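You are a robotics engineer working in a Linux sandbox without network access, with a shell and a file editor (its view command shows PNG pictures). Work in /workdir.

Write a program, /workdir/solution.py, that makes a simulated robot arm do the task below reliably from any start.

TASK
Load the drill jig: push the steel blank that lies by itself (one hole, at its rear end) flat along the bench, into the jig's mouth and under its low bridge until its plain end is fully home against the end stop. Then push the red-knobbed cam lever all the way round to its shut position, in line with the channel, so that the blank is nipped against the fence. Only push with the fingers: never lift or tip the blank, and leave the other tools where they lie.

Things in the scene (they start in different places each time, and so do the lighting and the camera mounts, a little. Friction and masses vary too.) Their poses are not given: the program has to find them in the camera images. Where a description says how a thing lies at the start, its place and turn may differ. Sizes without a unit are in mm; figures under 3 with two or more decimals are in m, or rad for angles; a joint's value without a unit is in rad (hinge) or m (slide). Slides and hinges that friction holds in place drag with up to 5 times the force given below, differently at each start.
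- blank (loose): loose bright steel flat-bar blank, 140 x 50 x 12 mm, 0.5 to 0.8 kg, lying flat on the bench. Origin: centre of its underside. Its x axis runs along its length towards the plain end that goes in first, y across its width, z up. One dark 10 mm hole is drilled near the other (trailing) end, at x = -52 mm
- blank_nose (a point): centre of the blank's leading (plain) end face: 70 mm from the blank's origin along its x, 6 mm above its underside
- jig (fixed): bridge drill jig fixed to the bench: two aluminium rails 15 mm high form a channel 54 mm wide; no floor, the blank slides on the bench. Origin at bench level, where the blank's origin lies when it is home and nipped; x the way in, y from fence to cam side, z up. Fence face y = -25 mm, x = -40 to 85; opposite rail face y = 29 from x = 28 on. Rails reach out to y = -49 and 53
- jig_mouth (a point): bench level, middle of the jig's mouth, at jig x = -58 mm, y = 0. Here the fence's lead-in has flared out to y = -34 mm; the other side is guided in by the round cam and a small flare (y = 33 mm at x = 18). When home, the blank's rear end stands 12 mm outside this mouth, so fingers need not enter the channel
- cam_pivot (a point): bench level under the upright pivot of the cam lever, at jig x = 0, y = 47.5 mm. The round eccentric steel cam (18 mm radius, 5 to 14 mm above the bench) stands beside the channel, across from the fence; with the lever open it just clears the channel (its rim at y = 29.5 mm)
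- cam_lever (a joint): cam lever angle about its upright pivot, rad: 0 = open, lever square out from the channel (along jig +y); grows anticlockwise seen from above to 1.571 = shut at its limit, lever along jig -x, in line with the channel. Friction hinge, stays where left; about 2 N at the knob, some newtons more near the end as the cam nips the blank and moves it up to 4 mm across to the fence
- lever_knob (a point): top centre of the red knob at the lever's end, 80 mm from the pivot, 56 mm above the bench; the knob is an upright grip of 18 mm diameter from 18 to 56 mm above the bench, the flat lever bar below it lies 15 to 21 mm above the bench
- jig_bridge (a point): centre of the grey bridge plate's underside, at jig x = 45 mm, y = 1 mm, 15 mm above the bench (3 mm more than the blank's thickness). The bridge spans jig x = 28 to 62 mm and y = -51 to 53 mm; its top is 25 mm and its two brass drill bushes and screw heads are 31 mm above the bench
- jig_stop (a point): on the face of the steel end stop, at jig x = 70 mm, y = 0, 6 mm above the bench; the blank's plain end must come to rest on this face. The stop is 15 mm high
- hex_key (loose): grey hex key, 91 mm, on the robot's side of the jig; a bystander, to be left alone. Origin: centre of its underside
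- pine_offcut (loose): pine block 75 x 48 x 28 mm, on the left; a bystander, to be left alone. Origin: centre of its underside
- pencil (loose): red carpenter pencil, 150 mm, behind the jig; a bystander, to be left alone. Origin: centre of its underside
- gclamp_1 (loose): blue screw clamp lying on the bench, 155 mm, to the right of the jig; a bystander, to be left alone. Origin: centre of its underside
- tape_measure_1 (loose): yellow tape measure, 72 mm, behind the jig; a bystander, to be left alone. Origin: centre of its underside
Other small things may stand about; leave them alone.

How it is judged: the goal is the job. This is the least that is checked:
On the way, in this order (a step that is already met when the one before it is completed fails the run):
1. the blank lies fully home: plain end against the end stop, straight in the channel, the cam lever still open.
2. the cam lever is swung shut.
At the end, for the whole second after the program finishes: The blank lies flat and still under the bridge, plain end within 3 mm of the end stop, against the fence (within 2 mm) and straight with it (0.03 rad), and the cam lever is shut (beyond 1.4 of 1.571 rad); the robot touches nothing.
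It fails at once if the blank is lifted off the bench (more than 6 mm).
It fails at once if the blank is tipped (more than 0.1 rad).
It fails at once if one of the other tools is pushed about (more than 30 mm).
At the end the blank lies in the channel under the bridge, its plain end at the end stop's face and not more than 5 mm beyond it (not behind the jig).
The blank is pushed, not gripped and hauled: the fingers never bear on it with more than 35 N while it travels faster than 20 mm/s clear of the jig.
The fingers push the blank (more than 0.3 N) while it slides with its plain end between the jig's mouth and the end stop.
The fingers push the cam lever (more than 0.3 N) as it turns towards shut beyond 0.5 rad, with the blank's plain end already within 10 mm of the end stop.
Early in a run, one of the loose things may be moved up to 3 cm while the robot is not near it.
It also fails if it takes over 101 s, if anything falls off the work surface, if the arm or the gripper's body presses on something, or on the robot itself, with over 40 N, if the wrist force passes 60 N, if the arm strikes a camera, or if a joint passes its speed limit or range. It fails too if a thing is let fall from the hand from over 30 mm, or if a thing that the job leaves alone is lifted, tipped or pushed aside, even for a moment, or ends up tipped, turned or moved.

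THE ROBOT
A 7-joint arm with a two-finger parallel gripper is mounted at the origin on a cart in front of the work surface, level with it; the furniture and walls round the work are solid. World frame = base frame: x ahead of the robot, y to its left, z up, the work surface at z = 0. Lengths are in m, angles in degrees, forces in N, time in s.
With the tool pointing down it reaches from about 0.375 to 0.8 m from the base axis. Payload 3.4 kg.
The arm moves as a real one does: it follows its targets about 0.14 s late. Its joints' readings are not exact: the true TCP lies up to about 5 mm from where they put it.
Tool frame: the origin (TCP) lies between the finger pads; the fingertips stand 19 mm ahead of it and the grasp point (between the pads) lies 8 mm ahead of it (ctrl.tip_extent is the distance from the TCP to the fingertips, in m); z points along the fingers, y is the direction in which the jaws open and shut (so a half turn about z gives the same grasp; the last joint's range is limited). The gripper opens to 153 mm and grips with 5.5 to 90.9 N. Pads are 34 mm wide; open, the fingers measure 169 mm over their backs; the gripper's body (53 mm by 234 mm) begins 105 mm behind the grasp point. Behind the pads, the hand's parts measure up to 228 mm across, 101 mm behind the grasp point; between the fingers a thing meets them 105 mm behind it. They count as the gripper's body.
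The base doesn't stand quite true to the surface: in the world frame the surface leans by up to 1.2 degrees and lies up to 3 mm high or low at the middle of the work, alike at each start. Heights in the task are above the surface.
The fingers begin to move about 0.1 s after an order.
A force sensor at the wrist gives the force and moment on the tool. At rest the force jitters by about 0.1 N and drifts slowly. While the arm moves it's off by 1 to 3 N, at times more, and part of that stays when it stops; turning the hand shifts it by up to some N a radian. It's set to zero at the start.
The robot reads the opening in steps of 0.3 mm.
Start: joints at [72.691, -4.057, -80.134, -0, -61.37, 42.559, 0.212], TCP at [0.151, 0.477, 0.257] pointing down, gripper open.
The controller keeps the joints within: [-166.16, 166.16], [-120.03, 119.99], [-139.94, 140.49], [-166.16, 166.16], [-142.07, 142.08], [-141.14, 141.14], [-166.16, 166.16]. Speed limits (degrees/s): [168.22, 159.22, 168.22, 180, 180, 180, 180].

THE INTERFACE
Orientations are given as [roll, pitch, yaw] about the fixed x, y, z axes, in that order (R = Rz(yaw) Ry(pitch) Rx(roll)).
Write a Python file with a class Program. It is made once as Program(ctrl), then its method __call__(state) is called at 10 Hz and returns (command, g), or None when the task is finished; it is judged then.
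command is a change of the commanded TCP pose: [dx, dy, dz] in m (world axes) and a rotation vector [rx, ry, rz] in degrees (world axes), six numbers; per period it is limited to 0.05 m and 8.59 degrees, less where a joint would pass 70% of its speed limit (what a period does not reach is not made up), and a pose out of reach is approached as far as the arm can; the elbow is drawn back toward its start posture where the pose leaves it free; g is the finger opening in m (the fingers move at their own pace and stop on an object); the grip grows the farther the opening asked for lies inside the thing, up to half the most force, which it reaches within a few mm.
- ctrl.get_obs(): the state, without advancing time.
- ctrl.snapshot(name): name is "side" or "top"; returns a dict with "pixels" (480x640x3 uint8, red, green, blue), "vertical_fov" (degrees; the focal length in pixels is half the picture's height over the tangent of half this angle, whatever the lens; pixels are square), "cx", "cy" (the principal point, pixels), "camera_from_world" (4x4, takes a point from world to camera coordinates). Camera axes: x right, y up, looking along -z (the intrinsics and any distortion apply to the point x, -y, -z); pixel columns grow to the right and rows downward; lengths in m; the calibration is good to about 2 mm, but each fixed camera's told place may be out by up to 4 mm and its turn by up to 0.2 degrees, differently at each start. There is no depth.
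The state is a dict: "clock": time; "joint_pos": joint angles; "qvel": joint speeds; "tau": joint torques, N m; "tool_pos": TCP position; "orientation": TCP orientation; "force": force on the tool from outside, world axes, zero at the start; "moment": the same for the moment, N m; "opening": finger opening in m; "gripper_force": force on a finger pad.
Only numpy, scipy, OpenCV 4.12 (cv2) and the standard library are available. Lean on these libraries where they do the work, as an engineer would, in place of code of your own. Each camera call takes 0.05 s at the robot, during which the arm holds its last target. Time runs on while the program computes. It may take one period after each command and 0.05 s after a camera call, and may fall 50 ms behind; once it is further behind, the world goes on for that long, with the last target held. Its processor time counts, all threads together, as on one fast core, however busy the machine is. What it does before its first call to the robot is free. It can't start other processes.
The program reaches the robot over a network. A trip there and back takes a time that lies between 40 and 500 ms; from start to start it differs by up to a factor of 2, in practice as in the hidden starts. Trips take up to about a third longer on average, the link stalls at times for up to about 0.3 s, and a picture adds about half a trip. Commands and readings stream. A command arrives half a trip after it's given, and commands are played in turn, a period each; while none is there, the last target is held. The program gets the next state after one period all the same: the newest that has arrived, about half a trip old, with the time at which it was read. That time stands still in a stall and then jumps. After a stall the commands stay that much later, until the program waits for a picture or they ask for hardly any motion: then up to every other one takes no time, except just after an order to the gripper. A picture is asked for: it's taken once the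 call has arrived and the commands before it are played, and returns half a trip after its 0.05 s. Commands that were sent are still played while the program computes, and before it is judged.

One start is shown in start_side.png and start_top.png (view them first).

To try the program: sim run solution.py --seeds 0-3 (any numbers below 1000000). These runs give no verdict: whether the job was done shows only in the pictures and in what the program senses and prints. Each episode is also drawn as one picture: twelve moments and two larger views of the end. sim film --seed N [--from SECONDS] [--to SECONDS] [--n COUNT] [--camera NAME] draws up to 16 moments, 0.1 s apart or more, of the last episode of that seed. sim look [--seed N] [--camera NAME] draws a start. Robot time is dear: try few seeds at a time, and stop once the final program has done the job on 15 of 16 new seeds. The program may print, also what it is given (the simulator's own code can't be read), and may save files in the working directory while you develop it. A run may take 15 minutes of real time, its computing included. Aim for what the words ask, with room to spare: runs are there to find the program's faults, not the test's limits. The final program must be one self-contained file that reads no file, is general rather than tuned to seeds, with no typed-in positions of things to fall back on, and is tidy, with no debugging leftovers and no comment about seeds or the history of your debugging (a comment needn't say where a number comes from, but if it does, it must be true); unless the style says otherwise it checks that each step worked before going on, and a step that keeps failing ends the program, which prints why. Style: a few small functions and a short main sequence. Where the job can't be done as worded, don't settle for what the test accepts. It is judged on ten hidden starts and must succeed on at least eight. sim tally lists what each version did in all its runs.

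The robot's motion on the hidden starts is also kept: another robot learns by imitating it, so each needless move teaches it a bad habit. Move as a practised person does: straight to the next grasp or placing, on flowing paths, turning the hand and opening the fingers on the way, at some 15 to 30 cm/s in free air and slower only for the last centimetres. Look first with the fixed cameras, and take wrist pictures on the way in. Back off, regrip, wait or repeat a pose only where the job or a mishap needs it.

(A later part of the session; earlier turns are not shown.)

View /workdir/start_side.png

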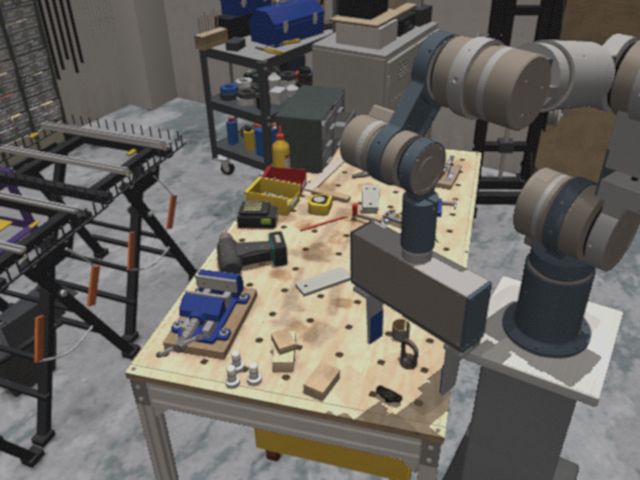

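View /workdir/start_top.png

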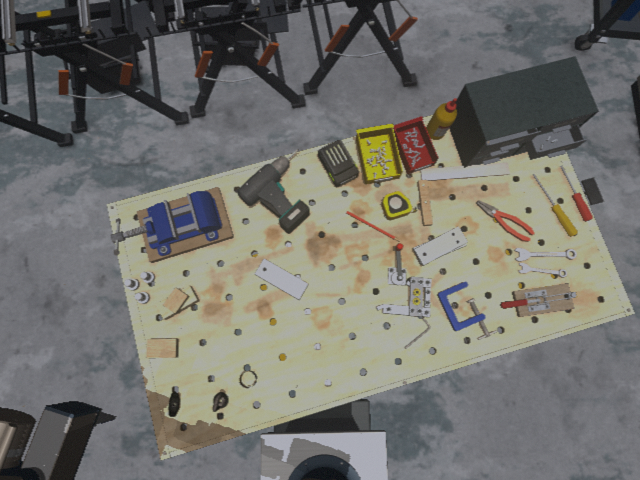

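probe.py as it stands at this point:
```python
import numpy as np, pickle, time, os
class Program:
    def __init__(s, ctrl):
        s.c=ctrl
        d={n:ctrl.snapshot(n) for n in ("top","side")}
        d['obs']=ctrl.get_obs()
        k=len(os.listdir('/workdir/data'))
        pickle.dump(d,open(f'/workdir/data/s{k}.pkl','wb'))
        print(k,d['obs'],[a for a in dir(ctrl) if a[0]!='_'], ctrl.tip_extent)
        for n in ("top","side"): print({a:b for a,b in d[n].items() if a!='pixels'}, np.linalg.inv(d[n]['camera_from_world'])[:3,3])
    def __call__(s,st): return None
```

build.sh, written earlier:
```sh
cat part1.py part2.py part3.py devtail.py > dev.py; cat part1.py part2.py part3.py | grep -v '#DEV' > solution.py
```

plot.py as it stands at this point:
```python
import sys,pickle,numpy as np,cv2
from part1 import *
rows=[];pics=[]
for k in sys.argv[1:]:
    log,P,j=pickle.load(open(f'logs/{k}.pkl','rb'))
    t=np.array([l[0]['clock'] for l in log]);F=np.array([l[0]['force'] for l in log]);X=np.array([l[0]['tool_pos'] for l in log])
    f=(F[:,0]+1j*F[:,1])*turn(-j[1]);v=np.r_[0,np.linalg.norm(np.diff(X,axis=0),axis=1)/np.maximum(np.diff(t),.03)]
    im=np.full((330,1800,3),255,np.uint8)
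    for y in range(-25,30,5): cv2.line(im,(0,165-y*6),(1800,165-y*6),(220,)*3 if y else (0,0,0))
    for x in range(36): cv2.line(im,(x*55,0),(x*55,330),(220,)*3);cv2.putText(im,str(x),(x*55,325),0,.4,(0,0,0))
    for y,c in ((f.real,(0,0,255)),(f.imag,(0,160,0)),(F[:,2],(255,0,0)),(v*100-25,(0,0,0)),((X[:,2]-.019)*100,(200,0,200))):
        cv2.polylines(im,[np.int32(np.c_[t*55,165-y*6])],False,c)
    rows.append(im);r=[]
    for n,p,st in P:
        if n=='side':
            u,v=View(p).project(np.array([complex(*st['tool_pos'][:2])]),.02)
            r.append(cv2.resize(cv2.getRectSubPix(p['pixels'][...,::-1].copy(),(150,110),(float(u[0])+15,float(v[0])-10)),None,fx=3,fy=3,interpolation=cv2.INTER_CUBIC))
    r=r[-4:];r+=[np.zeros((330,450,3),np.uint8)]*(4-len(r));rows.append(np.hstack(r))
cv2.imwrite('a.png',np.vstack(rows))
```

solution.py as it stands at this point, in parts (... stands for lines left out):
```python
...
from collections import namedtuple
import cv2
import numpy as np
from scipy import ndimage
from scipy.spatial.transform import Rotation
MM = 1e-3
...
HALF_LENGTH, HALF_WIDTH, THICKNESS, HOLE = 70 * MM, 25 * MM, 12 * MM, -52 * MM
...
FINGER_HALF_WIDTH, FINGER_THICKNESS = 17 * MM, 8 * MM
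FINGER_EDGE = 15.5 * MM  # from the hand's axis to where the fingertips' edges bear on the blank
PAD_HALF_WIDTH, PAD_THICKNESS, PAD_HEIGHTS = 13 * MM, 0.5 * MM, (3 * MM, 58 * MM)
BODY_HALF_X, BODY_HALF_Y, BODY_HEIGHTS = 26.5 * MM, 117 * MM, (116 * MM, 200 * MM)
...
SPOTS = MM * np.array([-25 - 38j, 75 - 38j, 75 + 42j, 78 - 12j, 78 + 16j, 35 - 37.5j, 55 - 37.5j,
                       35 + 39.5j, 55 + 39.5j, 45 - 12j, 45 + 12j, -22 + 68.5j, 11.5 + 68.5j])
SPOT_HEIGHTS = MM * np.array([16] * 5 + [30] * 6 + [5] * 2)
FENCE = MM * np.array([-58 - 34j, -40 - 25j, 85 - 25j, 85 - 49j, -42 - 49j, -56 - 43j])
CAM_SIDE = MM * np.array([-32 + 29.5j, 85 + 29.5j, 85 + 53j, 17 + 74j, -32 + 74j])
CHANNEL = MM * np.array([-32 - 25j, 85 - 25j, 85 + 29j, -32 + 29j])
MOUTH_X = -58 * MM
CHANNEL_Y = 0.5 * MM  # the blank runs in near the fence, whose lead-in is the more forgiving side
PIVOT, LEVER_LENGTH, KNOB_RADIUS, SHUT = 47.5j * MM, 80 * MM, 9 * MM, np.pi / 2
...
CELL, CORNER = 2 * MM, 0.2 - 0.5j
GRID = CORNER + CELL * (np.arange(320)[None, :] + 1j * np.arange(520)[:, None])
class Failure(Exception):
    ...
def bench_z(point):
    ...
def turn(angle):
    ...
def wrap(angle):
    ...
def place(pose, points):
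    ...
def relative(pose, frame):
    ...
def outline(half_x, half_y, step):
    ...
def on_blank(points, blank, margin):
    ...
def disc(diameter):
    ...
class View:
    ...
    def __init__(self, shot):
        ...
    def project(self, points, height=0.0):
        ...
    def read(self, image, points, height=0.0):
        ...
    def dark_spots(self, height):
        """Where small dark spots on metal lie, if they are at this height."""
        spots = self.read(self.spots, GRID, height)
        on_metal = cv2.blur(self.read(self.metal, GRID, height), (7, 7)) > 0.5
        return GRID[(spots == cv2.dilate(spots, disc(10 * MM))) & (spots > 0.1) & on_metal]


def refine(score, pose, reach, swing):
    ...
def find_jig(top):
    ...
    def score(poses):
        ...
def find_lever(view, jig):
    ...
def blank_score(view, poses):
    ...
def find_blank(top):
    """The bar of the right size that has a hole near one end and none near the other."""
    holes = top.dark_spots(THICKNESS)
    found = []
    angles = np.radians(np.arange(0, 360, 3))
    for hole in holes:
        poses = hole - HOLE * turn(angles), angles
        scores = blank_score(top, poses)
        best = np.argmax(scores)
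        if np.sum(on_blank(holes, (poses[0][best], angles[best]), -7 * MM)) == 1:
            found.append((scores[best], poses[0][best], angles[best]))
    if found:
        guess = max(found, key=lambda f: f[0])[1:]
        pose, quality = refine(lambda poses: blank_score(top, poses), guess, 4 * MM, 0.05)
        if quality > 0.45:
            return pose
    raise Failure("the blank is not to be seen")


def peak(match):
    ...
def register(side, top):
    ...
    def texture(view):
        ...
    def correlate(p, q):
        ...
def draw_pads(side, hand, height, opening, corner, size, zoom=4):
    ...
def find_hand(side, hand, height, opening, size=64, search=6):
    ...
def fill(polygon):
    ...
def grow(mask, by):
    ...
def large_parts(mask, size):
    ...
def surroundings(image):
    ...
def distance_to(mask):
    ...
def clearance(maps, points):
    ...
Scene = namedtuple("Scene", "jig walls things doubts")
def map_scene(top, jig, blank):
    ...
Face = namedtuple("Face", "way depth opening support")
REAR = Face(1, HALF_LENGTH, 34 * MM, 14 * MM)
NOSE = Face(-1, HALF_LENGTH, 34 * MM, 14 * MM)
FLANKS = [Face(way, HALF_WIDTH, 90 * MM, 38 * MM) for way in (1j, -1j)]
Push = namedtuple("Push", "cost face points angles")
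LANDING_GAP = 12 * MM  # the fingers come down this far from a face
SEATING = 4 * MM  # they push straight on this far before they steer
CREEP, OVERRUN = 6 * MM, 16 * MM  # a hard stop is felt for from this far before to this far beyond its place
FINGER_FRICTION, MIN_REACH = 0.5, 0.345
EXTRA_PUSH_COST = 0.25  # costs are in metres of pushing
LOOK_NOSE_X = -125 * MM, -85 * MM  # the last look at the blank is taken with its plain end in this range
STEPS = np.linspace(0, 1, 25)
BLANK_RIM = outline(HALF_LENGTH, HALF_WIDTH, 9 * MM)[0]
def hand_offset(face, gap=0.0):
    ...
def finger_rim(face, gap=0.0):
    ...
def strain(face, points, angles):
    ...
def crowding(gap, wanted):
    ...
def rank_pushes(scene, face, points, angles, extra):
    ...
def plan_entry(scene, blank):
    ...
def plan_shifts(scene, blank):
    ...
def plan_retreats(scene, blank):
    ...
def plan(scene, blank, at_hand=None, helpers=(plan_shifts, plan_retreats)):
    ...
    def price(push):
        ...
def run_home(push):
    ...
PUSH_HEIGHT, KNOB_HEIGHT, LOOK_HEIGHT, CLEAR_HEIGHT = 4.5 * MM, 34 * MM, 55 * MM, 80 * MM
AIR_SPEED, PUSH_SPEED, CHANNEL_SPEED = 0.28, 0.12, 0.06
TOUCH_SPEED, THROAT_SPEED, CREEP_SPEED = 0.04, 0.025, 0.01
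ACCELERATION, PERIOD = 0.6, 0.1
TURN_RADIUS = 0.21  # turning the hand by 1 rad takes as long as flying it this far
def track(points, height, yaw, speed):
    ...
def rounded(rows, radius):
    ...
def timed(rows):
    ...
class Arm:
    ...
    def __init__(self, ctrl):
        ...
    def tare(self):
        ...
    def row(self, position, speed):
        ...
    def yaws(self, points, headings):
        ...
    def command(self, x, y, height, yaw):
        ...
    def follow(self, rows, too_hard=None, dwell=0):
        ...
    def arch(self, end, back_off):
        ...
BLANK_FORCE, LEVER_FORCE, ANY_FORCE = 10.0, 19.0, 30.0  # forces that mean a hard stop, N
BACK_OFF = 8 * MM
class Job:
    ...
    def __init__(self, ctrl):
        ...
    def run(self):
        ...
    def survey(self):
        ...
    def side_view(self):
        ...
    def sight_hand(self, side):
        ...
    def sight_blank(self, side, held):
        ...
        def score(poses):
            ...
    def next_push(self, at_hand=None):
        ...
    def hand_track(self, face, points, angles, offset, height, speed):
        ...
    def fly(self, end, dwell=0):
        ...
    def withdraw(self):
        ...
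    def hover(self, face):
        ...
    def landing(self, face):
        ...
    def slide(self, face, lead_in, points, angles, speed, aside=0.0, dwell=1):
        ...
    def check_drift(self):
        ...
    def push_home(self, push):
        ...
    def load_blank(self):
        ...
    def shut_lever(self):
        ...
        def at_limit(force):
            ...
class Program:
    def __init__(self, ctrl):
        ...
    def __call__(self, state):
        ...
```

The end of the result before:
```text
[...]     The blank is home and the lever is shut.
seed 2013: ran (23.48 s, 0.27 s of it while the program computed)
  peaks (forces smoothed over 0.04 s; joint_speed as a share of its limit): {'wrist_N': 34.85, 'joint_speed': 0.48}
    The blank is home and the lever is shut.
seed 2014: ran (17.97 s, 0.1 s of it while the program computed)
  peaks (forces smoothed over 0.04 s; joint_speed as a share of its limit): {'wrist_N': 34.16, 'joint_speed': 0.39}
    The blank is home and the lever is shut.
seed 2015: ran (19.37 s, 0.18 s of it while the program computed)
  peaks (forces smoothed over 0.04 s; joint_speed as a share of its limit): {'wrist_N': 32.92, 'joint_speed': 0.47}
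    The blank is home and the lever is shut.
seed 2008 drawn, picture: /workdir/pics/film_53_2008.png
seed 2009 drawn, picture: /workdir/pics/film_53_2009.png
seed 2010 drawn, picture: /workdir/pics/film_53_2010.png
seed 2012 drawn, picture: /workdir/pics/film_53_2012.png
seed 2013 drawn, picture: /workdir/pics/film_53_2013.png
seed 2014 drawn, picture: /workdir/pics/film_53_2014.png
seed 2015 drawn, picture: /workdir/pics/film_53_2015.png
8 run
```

```bash
cd /workdir; sim run probe.py --seeds 2011 | head -4 | cut -c1-60; sim tally | tail -3; python3 - <<'E'
exec(open('solution.py').read())
import glob,pickle
ims=[]
for f in sorted(glob.glob('pics/film_*_20??.png'),key=lambda f:f[-8:]):
    im=cv2.imread(f)[675+150:675+330,600+230:600+430];im=cv2.resize(im,None,fx=2.4,fy=2.4,interpolation=cv2.INTER_CUBIC);cv2.putText(im,f[-8:-4],(5,25),0,.8,(255,255,255),2);ims.append(im)
ims+=[im*0]*3;cv2.imwrite('a.png',np.vstack([np.hstack(ims[i:i+4]) for i in range(0,16,4)]))
d=pickle.load(open('data/s8.pkl','rb'));rows=[]
for n in ('top','side'):
    v=View(d[n]);rows.append(np.hstack([d[n]['pixels'][...,::-1],np.uint8(np.dstack([np.clip(v.grey*400+80,0,255)]*3))]))
cv2.imwrite('b.png',np.vstack(rows))
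top=View(d['top']);holes=top.dark_spots(THICKNESS);angles=np.radians(np.arange(0,360,3));R=[]
for h in holes:
    P=h-HOLE*turn(angles),angles;sc=blank_score(top,P);b=np.argmax(sc);R.append((round(float(sc[b]),2),np.round(h,3),int(np.sum(on_blank(holes,(P[0][b],angles[b]),-.007))),top.read(top.grey,np.array([P[0][b]]))))
print(sorted(R,key=lambda r:-r[0])[:6])
E
```

View /workdir/a.png

View /workdir/b.png

```text
seed 2011: ran (1.67 s)
  peaks (forces smoothed over 0.04 s; joint_speed as a share
  printed:
    8 {'clock': 0.3333, 'joint_pos': array([ 7.26912946e+01,
version 11, inj1.py: 1 runs, on seeds 105; peak wrist force 26 N, highest fall 0 mm, largest shift of a thing to be left alone 0 mm
version 12, inj1.py: 1 runs, on seeds 105; peak wrist force 39 N, highest fall 0 mm, largest shift of a thing to be left alone 0 mm
version 13, solution.py as it stands: 16 runs, on seeds 2000-2015; peak wrist force 37 N, highest fall 0 mm, largest shift of a thing to be left alone 0 mm
[(0.4, np.complex128(0.468+0.094j), 1, array([0.14388165], dtype=float32)), (0.38, np.complex128(0.604-0.286j), 3, array([0.133712], dtype=float32)), (0.29, np.complex128(0.374-0.34j), 9, array([0.09455982], dtype=float32)), (0.27, np.complex128(0.662+0.278j), 3, array([0.8235241], dtype=float32)), (0.27, np.complex128(0.72+0.4j), 9, array([0.22937086], dtype=float32)), (0.25, np.complex128(0.71+0.066j), 6, array([0.1788016], dtype=float32))]
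```

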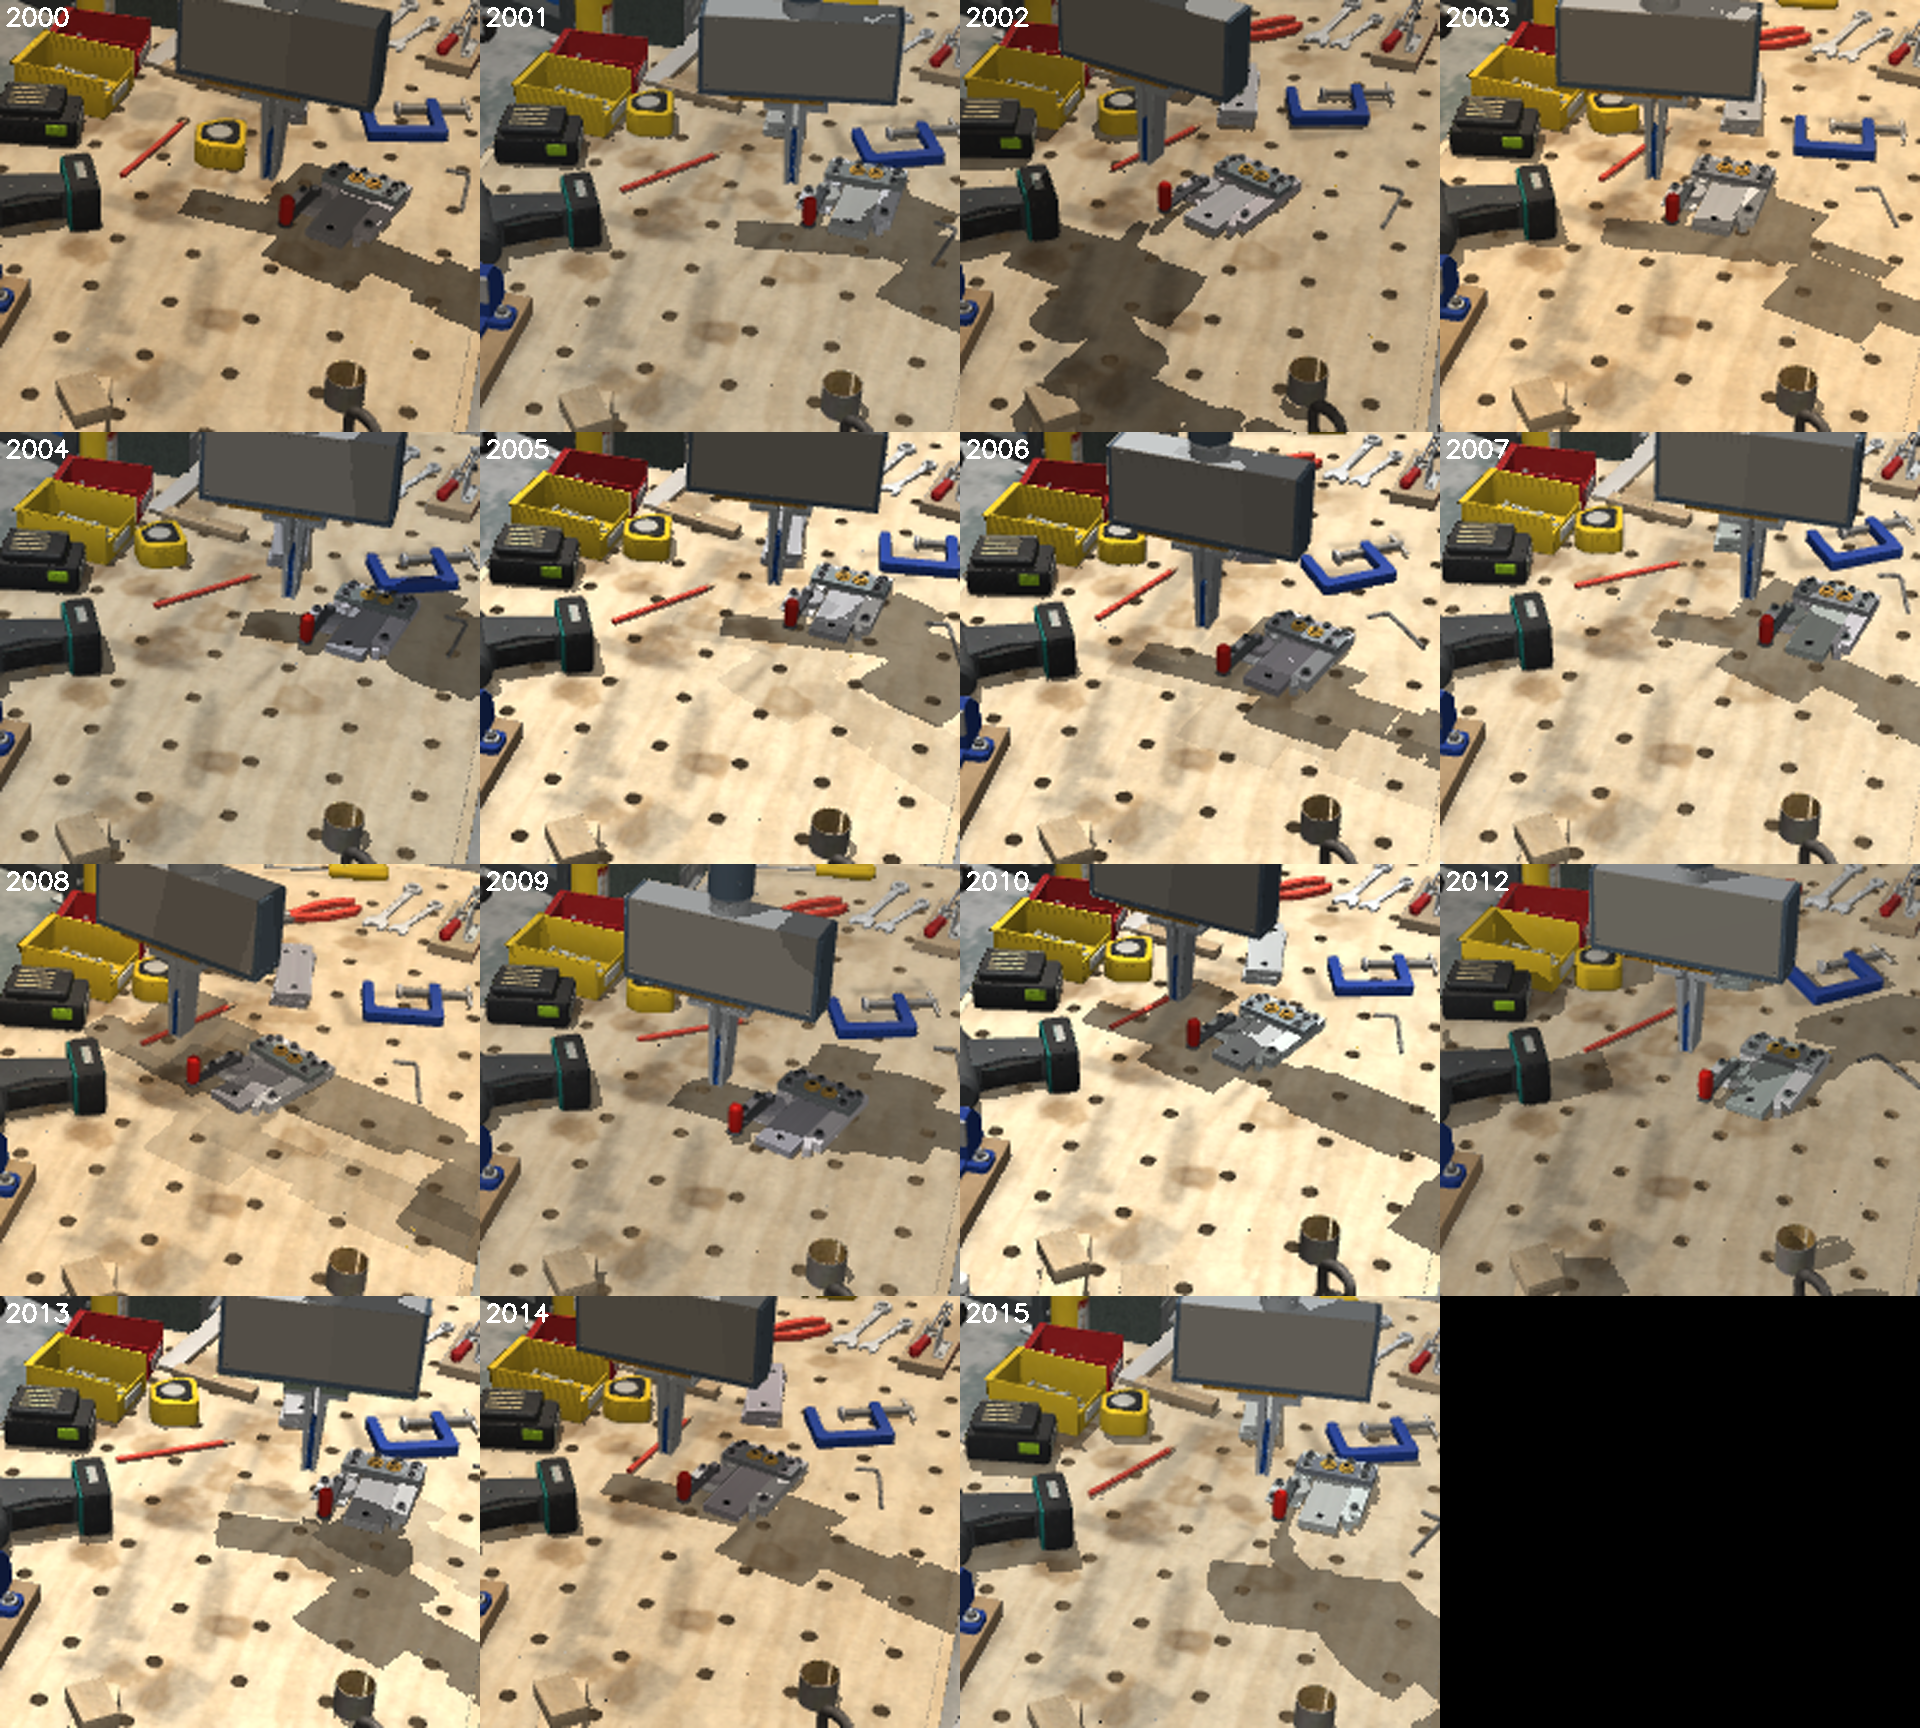

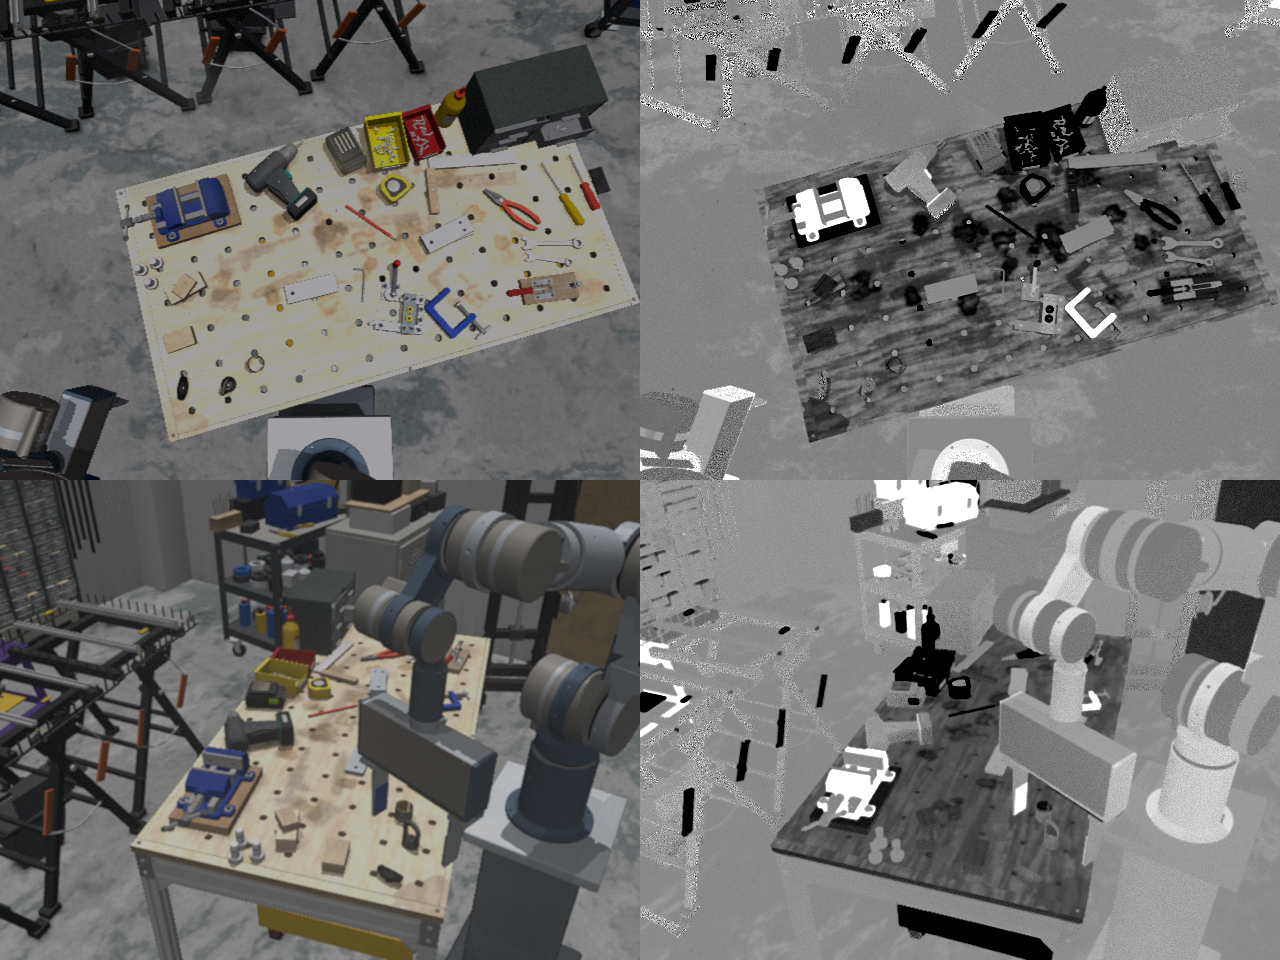

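```bash
cd /workdir; python3 t3.py s | sed 's/ [0-9.]* [0-9.]*$//' > before.txt; sed -i 's/if quality > 0.45:/if quality > 0.25:/; s/(7, 7)) > 0.5/(7, 7)) > 0.3/' part1.py; sh build.sh; python3 t3.py s | sed 's/ [0-9.]* [0-9.]*$//' > after.txt; diff before.txt after.txt && echo same; python3 - <<'E'
exec(open('solution.py').read())
import pickle
D=pickle.load(open('data/s8.pkl','rb'));d=D['top'];v=View(d);j=find_jig(v);b=find_blank(v);sc=map_scene(v,j,b);print(j,relative(b,j),find_lever(v,j),[p.face.way for p in plan(sc,relative(b,j))[0]])
s=View(D['side']);register(s,v);print(s.shift)
Y,X=np.mgrid[.15:-.1:-.0004,-.4:.1:.0004];W=place(j,X+1j*Y)
im=np.dstack([v.read(np.ascontiguousarray(d['pixels'][...,i]),W,.004) for i in (2,1,0)])
for m,col in ((sc.things,(0,0,255)),(sc.doubts,(255,0,255))):
    dd=cv2.remap(m,np.float32((W-CORNER).real/CELL),np.float32((W-CORNER).imag/CELL),1);cv2.drawContours(im,cv2.findContours(np.uint8(dd<0),1,1)[0],-1,col)
for y in (-25,25): cv2.line(im,(0,int((150-y)/.4)),(1250,int((150-y)/.4)),(0,200,0))
cv2.imwrite('a.png',im)
E
```

View /workdir/a.png

```text
same
(np.complex128(0.4159347649555574-0.16798869080831108j), np.float64(-1.698867768747865)) (np.complex128(-0.2176511923880305+0.03803658036752239j), np.float64(0.3554958297521169)) 0.005000000000000171 []
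(-0.0022222222222222222+0.005555555555555556j)
```

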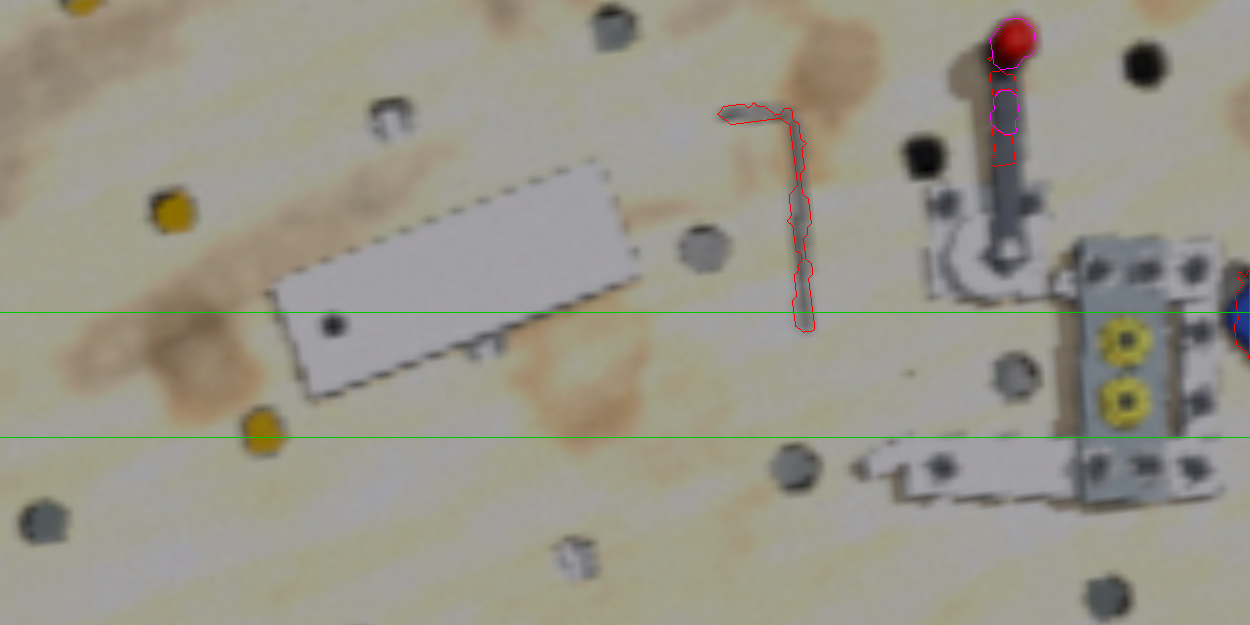

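```bash
cd /workdir; (sim run solution.py --seeds 3000-3007; sim run solution.py --seeds 3008-3015) | grep -v -E 'printed|drawn' | sed 's/peaks (.*limit)//'; sim tally | tail -2; python3 - <<'E'
import glob,cv2,numpy as np
ims=[]
for f in sorted(glob.glob('pics/film_*_30??.png'),key=lambda f:f[-8:]):
    im=cv2.imread(f)[675+150:675+330,600+230:600+430];im=cv2.resize(im,None,fx=2.4,fy=2.4,interpolation=cv2.INTER_CUBIC);cv2.putText(im,f[-8:-4],(5,25),0,.8,(255,255,255),2);ims.append(im)
ims+=[im*0]*8;cv2.imwrite('a.png',np.vstack([np.hstack(ims[i:i+4]) for i in range(0,16,4)]))
E
```

View /workdir/a.png

```text
seed 3000: ran (2.18 s, 0.67 s of it while the program computed)
  : {'wrist_N': 0.03, 'joint_speed': 0.0}
    Stopped: the blank cannot reach the jig without moving something that must be left alone
seed 3001: ran (23.05 s, 0.64 s of it while the program computed)
  : {'wrist_N': 32.87, 'joint_speed': 0.48}
    The blank is home and the lever is shut.
seed 3002: ran (15.9 s, 0.27 s of it while the program computed)
  : {'wrist_N': 1.25, 'joint_speed': 0.36}
    Stopped: the blank would not go home
seed 3003: ran (20.37 s, 0.26 s of it while the program computed)
  : {'wrist_N': 34.34, 'joint_speed': 0.39}
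    The blank is home and the lever is shut.
seed 3004: ran (21.87 s, 0.17 s of it while the program computed)
  : {'wrist_N': 32.09, 'joint_speed': 0.39}
    The blank is home and the lever is shut.
seed 3005: ran (22.47 s, 0.4 s of it while the program computed)
  : {'wrist_N': 31.65, 'joint_speed': 0.45}
    The blank is home and the lever is shut.
seed 3006: ran (19.02 s, 0.23 s of it while the program computed)
  : {'wrist_N': 36.16, 'joint_speed': 0.39}
    The blank is home and the lever is shut.
seed 3007: ran (16.48 s, 0.28 s of it while the program computed)
  : {'wrist_N': 2.9, 'joint_speed': 0.5}
    Stopped: the blank cannot reach the jig without moving something that must be left alone
8 run
seed 3008: ran (22.32 s, 0.47 s of it while the program computed)
  : {'wrist_N': 31.69, 'joint_speed': 0.48}
    The blank is home and the lever is shut.
seed 3009: ran (21.93 s, 0.54 s of it while the program computed)
  : {'wrist_N': 31.55, 'joint_speed': 0.48}
    The blank is home and the lever is shut.
seed 3010: ran (23.22 s, 0.38 s of it while the program computed)
  : {'wrist_N': 34.32, 'joint_speed': 0.47}
    The blank is home and the lever is shut.
seed 3011: ran (21.28 s, 0.62 s of it while the program computed)
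  : {'wrist_N': 33.08, 'joint_speed': 0.38}
    The blank is home and the lever is shut.
seed 3012: ran (22.4 s, 0.22 s of it while the program computed)
  : {'wrist_N': 29.67, 'joint_speed': 0.46}
    The blank is home and the lever is shut.
seed 3013: ran (21.57 s, 0.44 s of it while the program computed)
  : {'wrist_N': 31.58, 'joint_speed': 0.37}
    The blank is home and the lever is shut.
seed 3014: ran (17.5 s, 0.28 s of it while the program computed)
  : {'wrist_N': 31.33, 'joint_speed': 0.38}
    The blank is home and the lever is shut.
seed 3015: ran (25.48 s, 0.37 s of it while the program computed)
  : {'wrist_N': 31.56, 'joint_speed': 0.38}
    The blank is home and the lever is shut.
8 run
version 13, solution.py: 16 runs, on seeds 2000-2015; peak wrist force 37 N, highest fall 0 mm, largest shift of a thing to be left alone 0 mm
version 14, solution.py as it stands: 16 runs, on seeds 3000-3015; peak wrist force 36 N, highest fall 0 mm, largest shift of a thing to be left alone 0 mm
```

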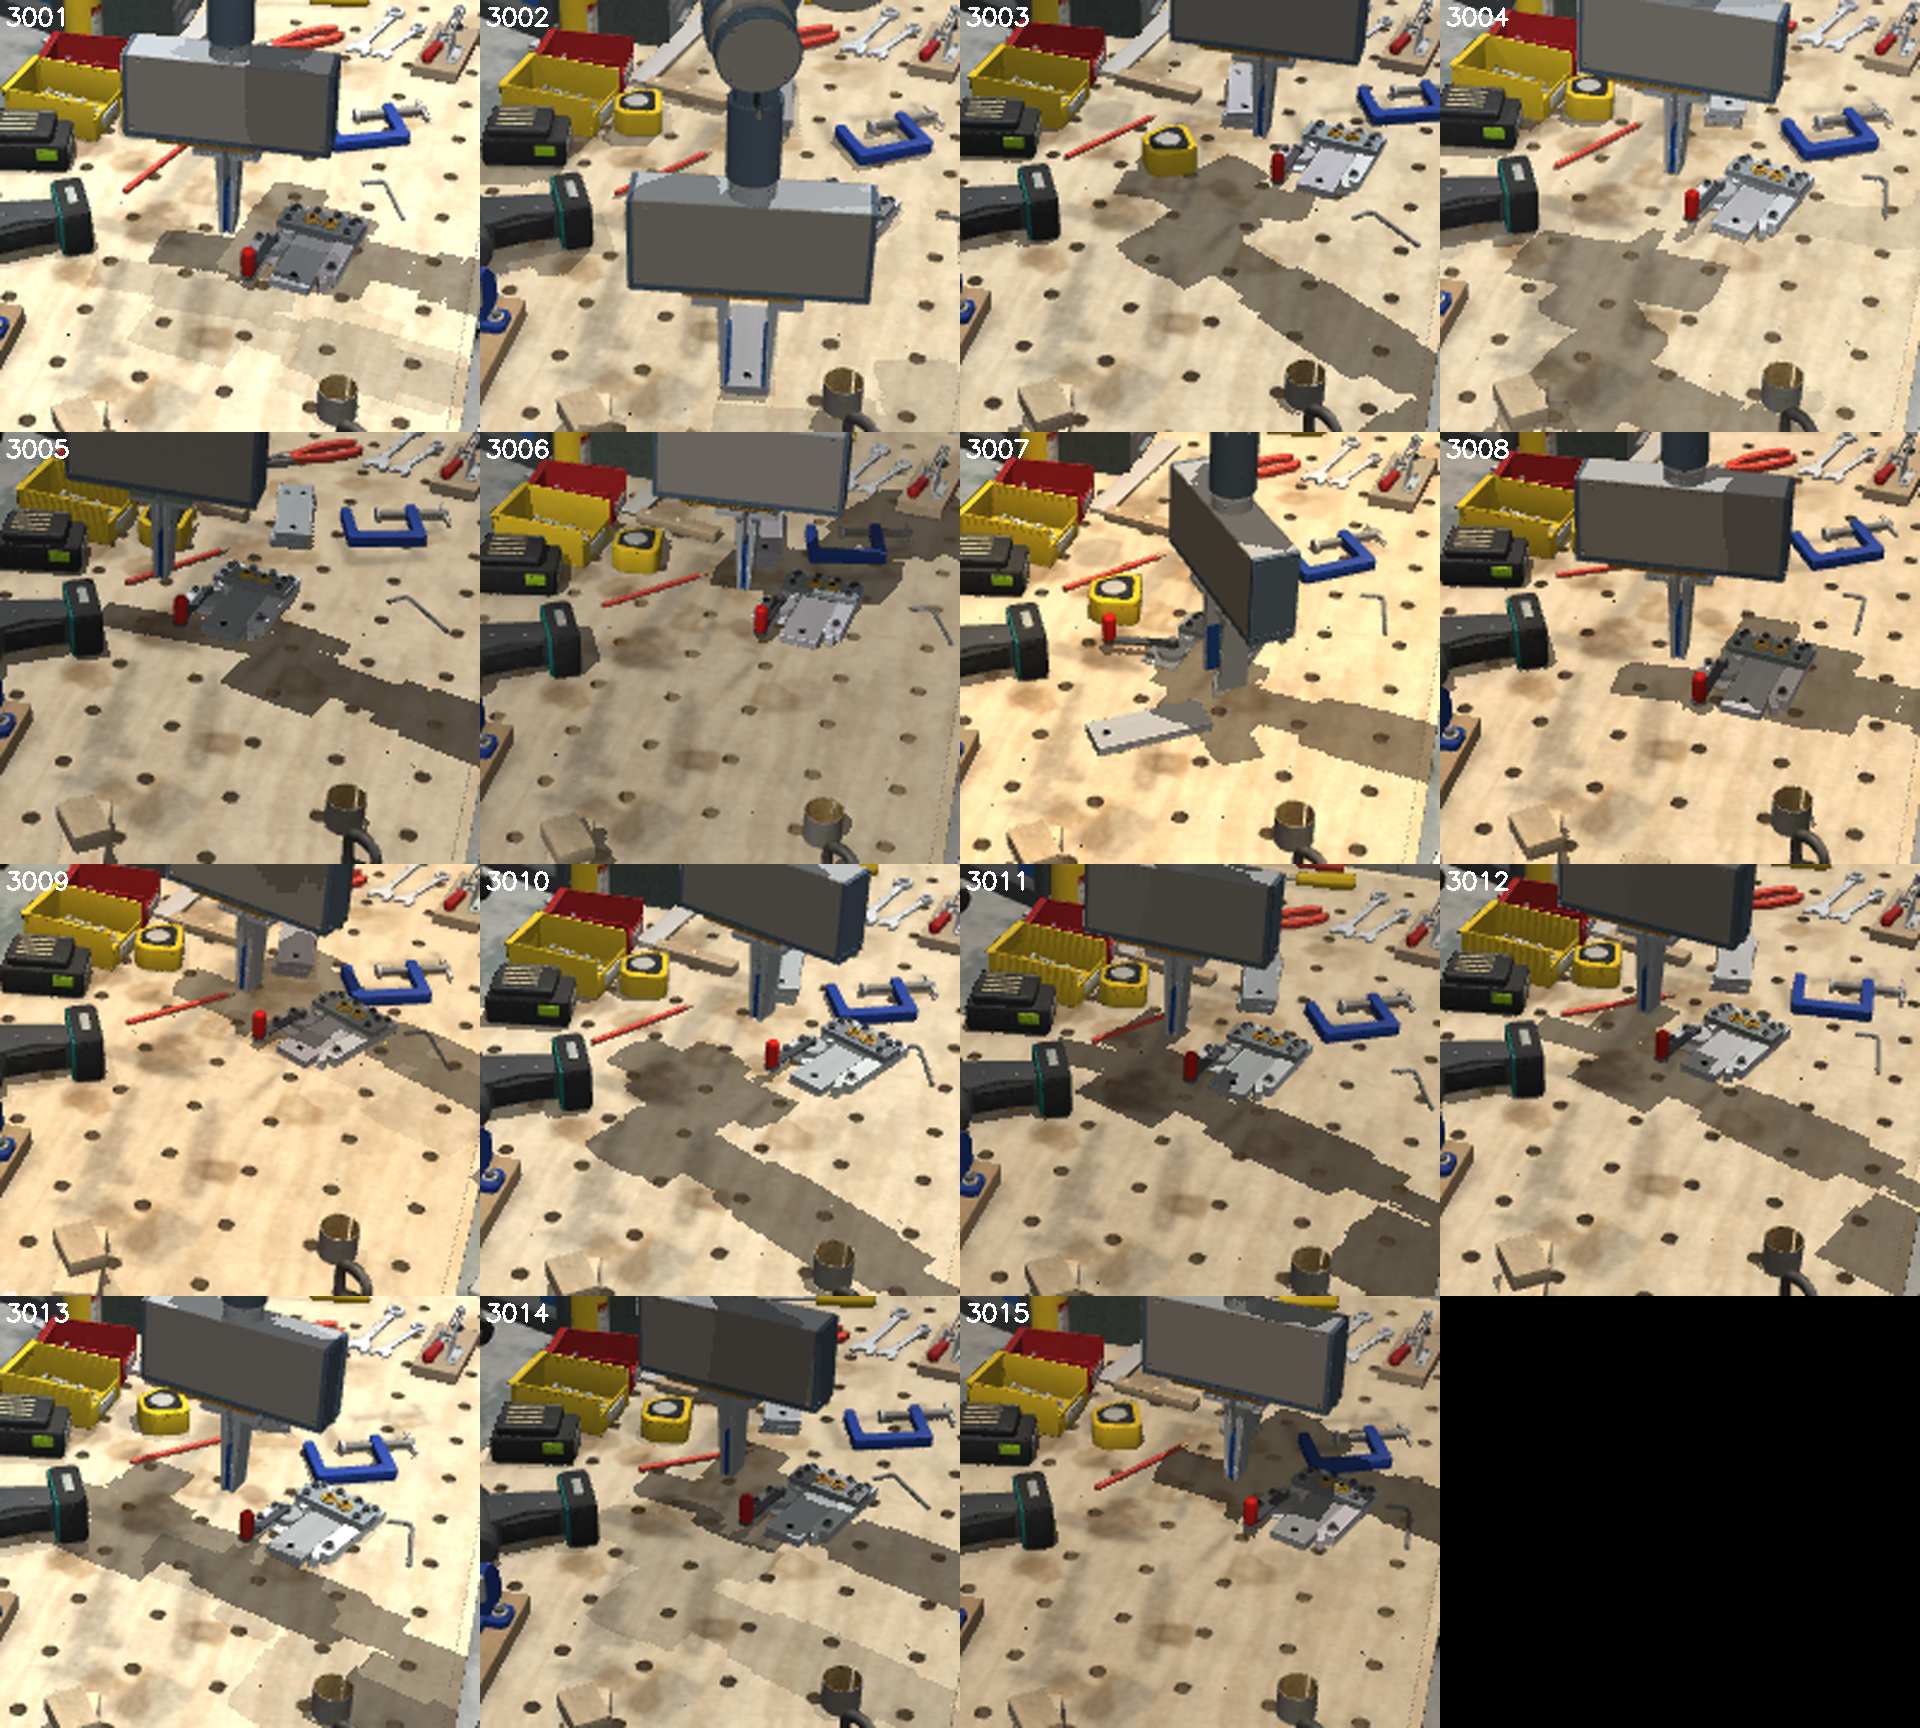

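```bash
cd /workdir; for s in 3000 3002 3007; do sim run dev.py --seeds $s > o$s.txt & done; wait; cat o3000.txt o3002.txt o3007.txt | grep -v -E 'peaks|printed|drawn'; python3 plot.py $(grep -h LOG o3002.txt o3007.txt | awk '{print $2}'); python3 - $(grep -h LOG o3000.txt o3002.txt o3007.txt | awk '{print $2}') <<'E'
exec(open('solution.py').read())
import pickle,sys
ims=[]
for k in sys.argv[1:]:
    d=pickle.load(open(f'logs/{k}.pkl','rb'))[1][0][1];v=View(d);j=find_jig(v);b=find_blank(v);sc=map_scene(v,j,b)
    Y,X=np.mgrid[.2:-.15:-.0008,-.5:.1:.0008];W=place(j,X+1j*Y)
    im=np.dstack([v.read(np.ascontiguousarray(d['pixels'][...,i]),W,.004) for i in (2,1,0)])
    for m,col in ((sc.things,(0,0,255)),(sc.doubts,(255,0,255))):
        dd=cv2.remap(m,np.float32((W-CORNER).real/CELL),np.float32((W-CORNER).imag/CELL),1);cv2.drawContours(im,cv2.findContours(np.uint8(dd<0),1,1)[0],-1,col)
    for y in (-25,25): cv2.line(im,(0,int((200-y)/.8)),(1250,int((200-y)/.8)),(0,200,0))
    ims.append(im)
cv2.imwrite('b.png',np.vstack(ims))
E
```

View /workdir/a.png

View /workdir/b.png

```text
seed 3000: ran (4.72 s, 0.54 s of it while the program computed)
    LOG 18975831
    Stopped: the blank cannot reach the jig without moving something that must be left alone
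    T 0.0
    END hole off (2.5-5.9j) lever 0.26
1 run
seed 3002: ran (20.66 s, 0.12 s of it while the program computed)
    LOG 18975888
    plan (-257.5-26.4j) 27.2 [(1, 0.97)]
    hand (2.8-4.9j) 0.8
    sight [-1.1-0.5j -1.6+0.j ] (-1.4-0.4j) 0.51
    plan (-258.6-27.4j) 27.2 [(1, 0.95)]
    sight [ 0. -9.5j -3.1+0.j ] (-0-7.9j) 0.23
    home True (7.7+0.5j)
    lever True 1.53
    The blank is home and the lever is shut.
    T 16.8583
    END hole off (1.7-1.5j) lever 1.605
1 run
seed 3007: ran (18.55 s, 0.28 s of it while the program computed)
    LOG 18975832
    plan (-195.7-50.5j) -25.8 [(1j, 0.58), (1, 0.0)]
    hand (-0-4.4j) 0.97
    sight [-18.6+2.6j   0.4+0.j ] (-18.8+2.4j) 0.54
    plan (-211.5-40.2j) -25.8 [(1j, 0.76), (1, 0.0)]
    plan (-199.5+0.5j) 0.0 [(1, 0.0)]
    sight [23.2+42.2j  0.8 +0.j ] (23.1+41.8j) 0.22
    plan (-148.7+8.6j) -44.1 [(-1, 0.0), ((-0-1j), 0.89), (1, 0.72)]
    sight [ 0.7+0.3j -0.4+0.j ] (0.7-0j) 0.53
    Stopped: the blank cannot reach the jig without moving something that must be left alone
    T 14.9667
    END hole off (1.8-5.7j) lever 0.34
1 run
```

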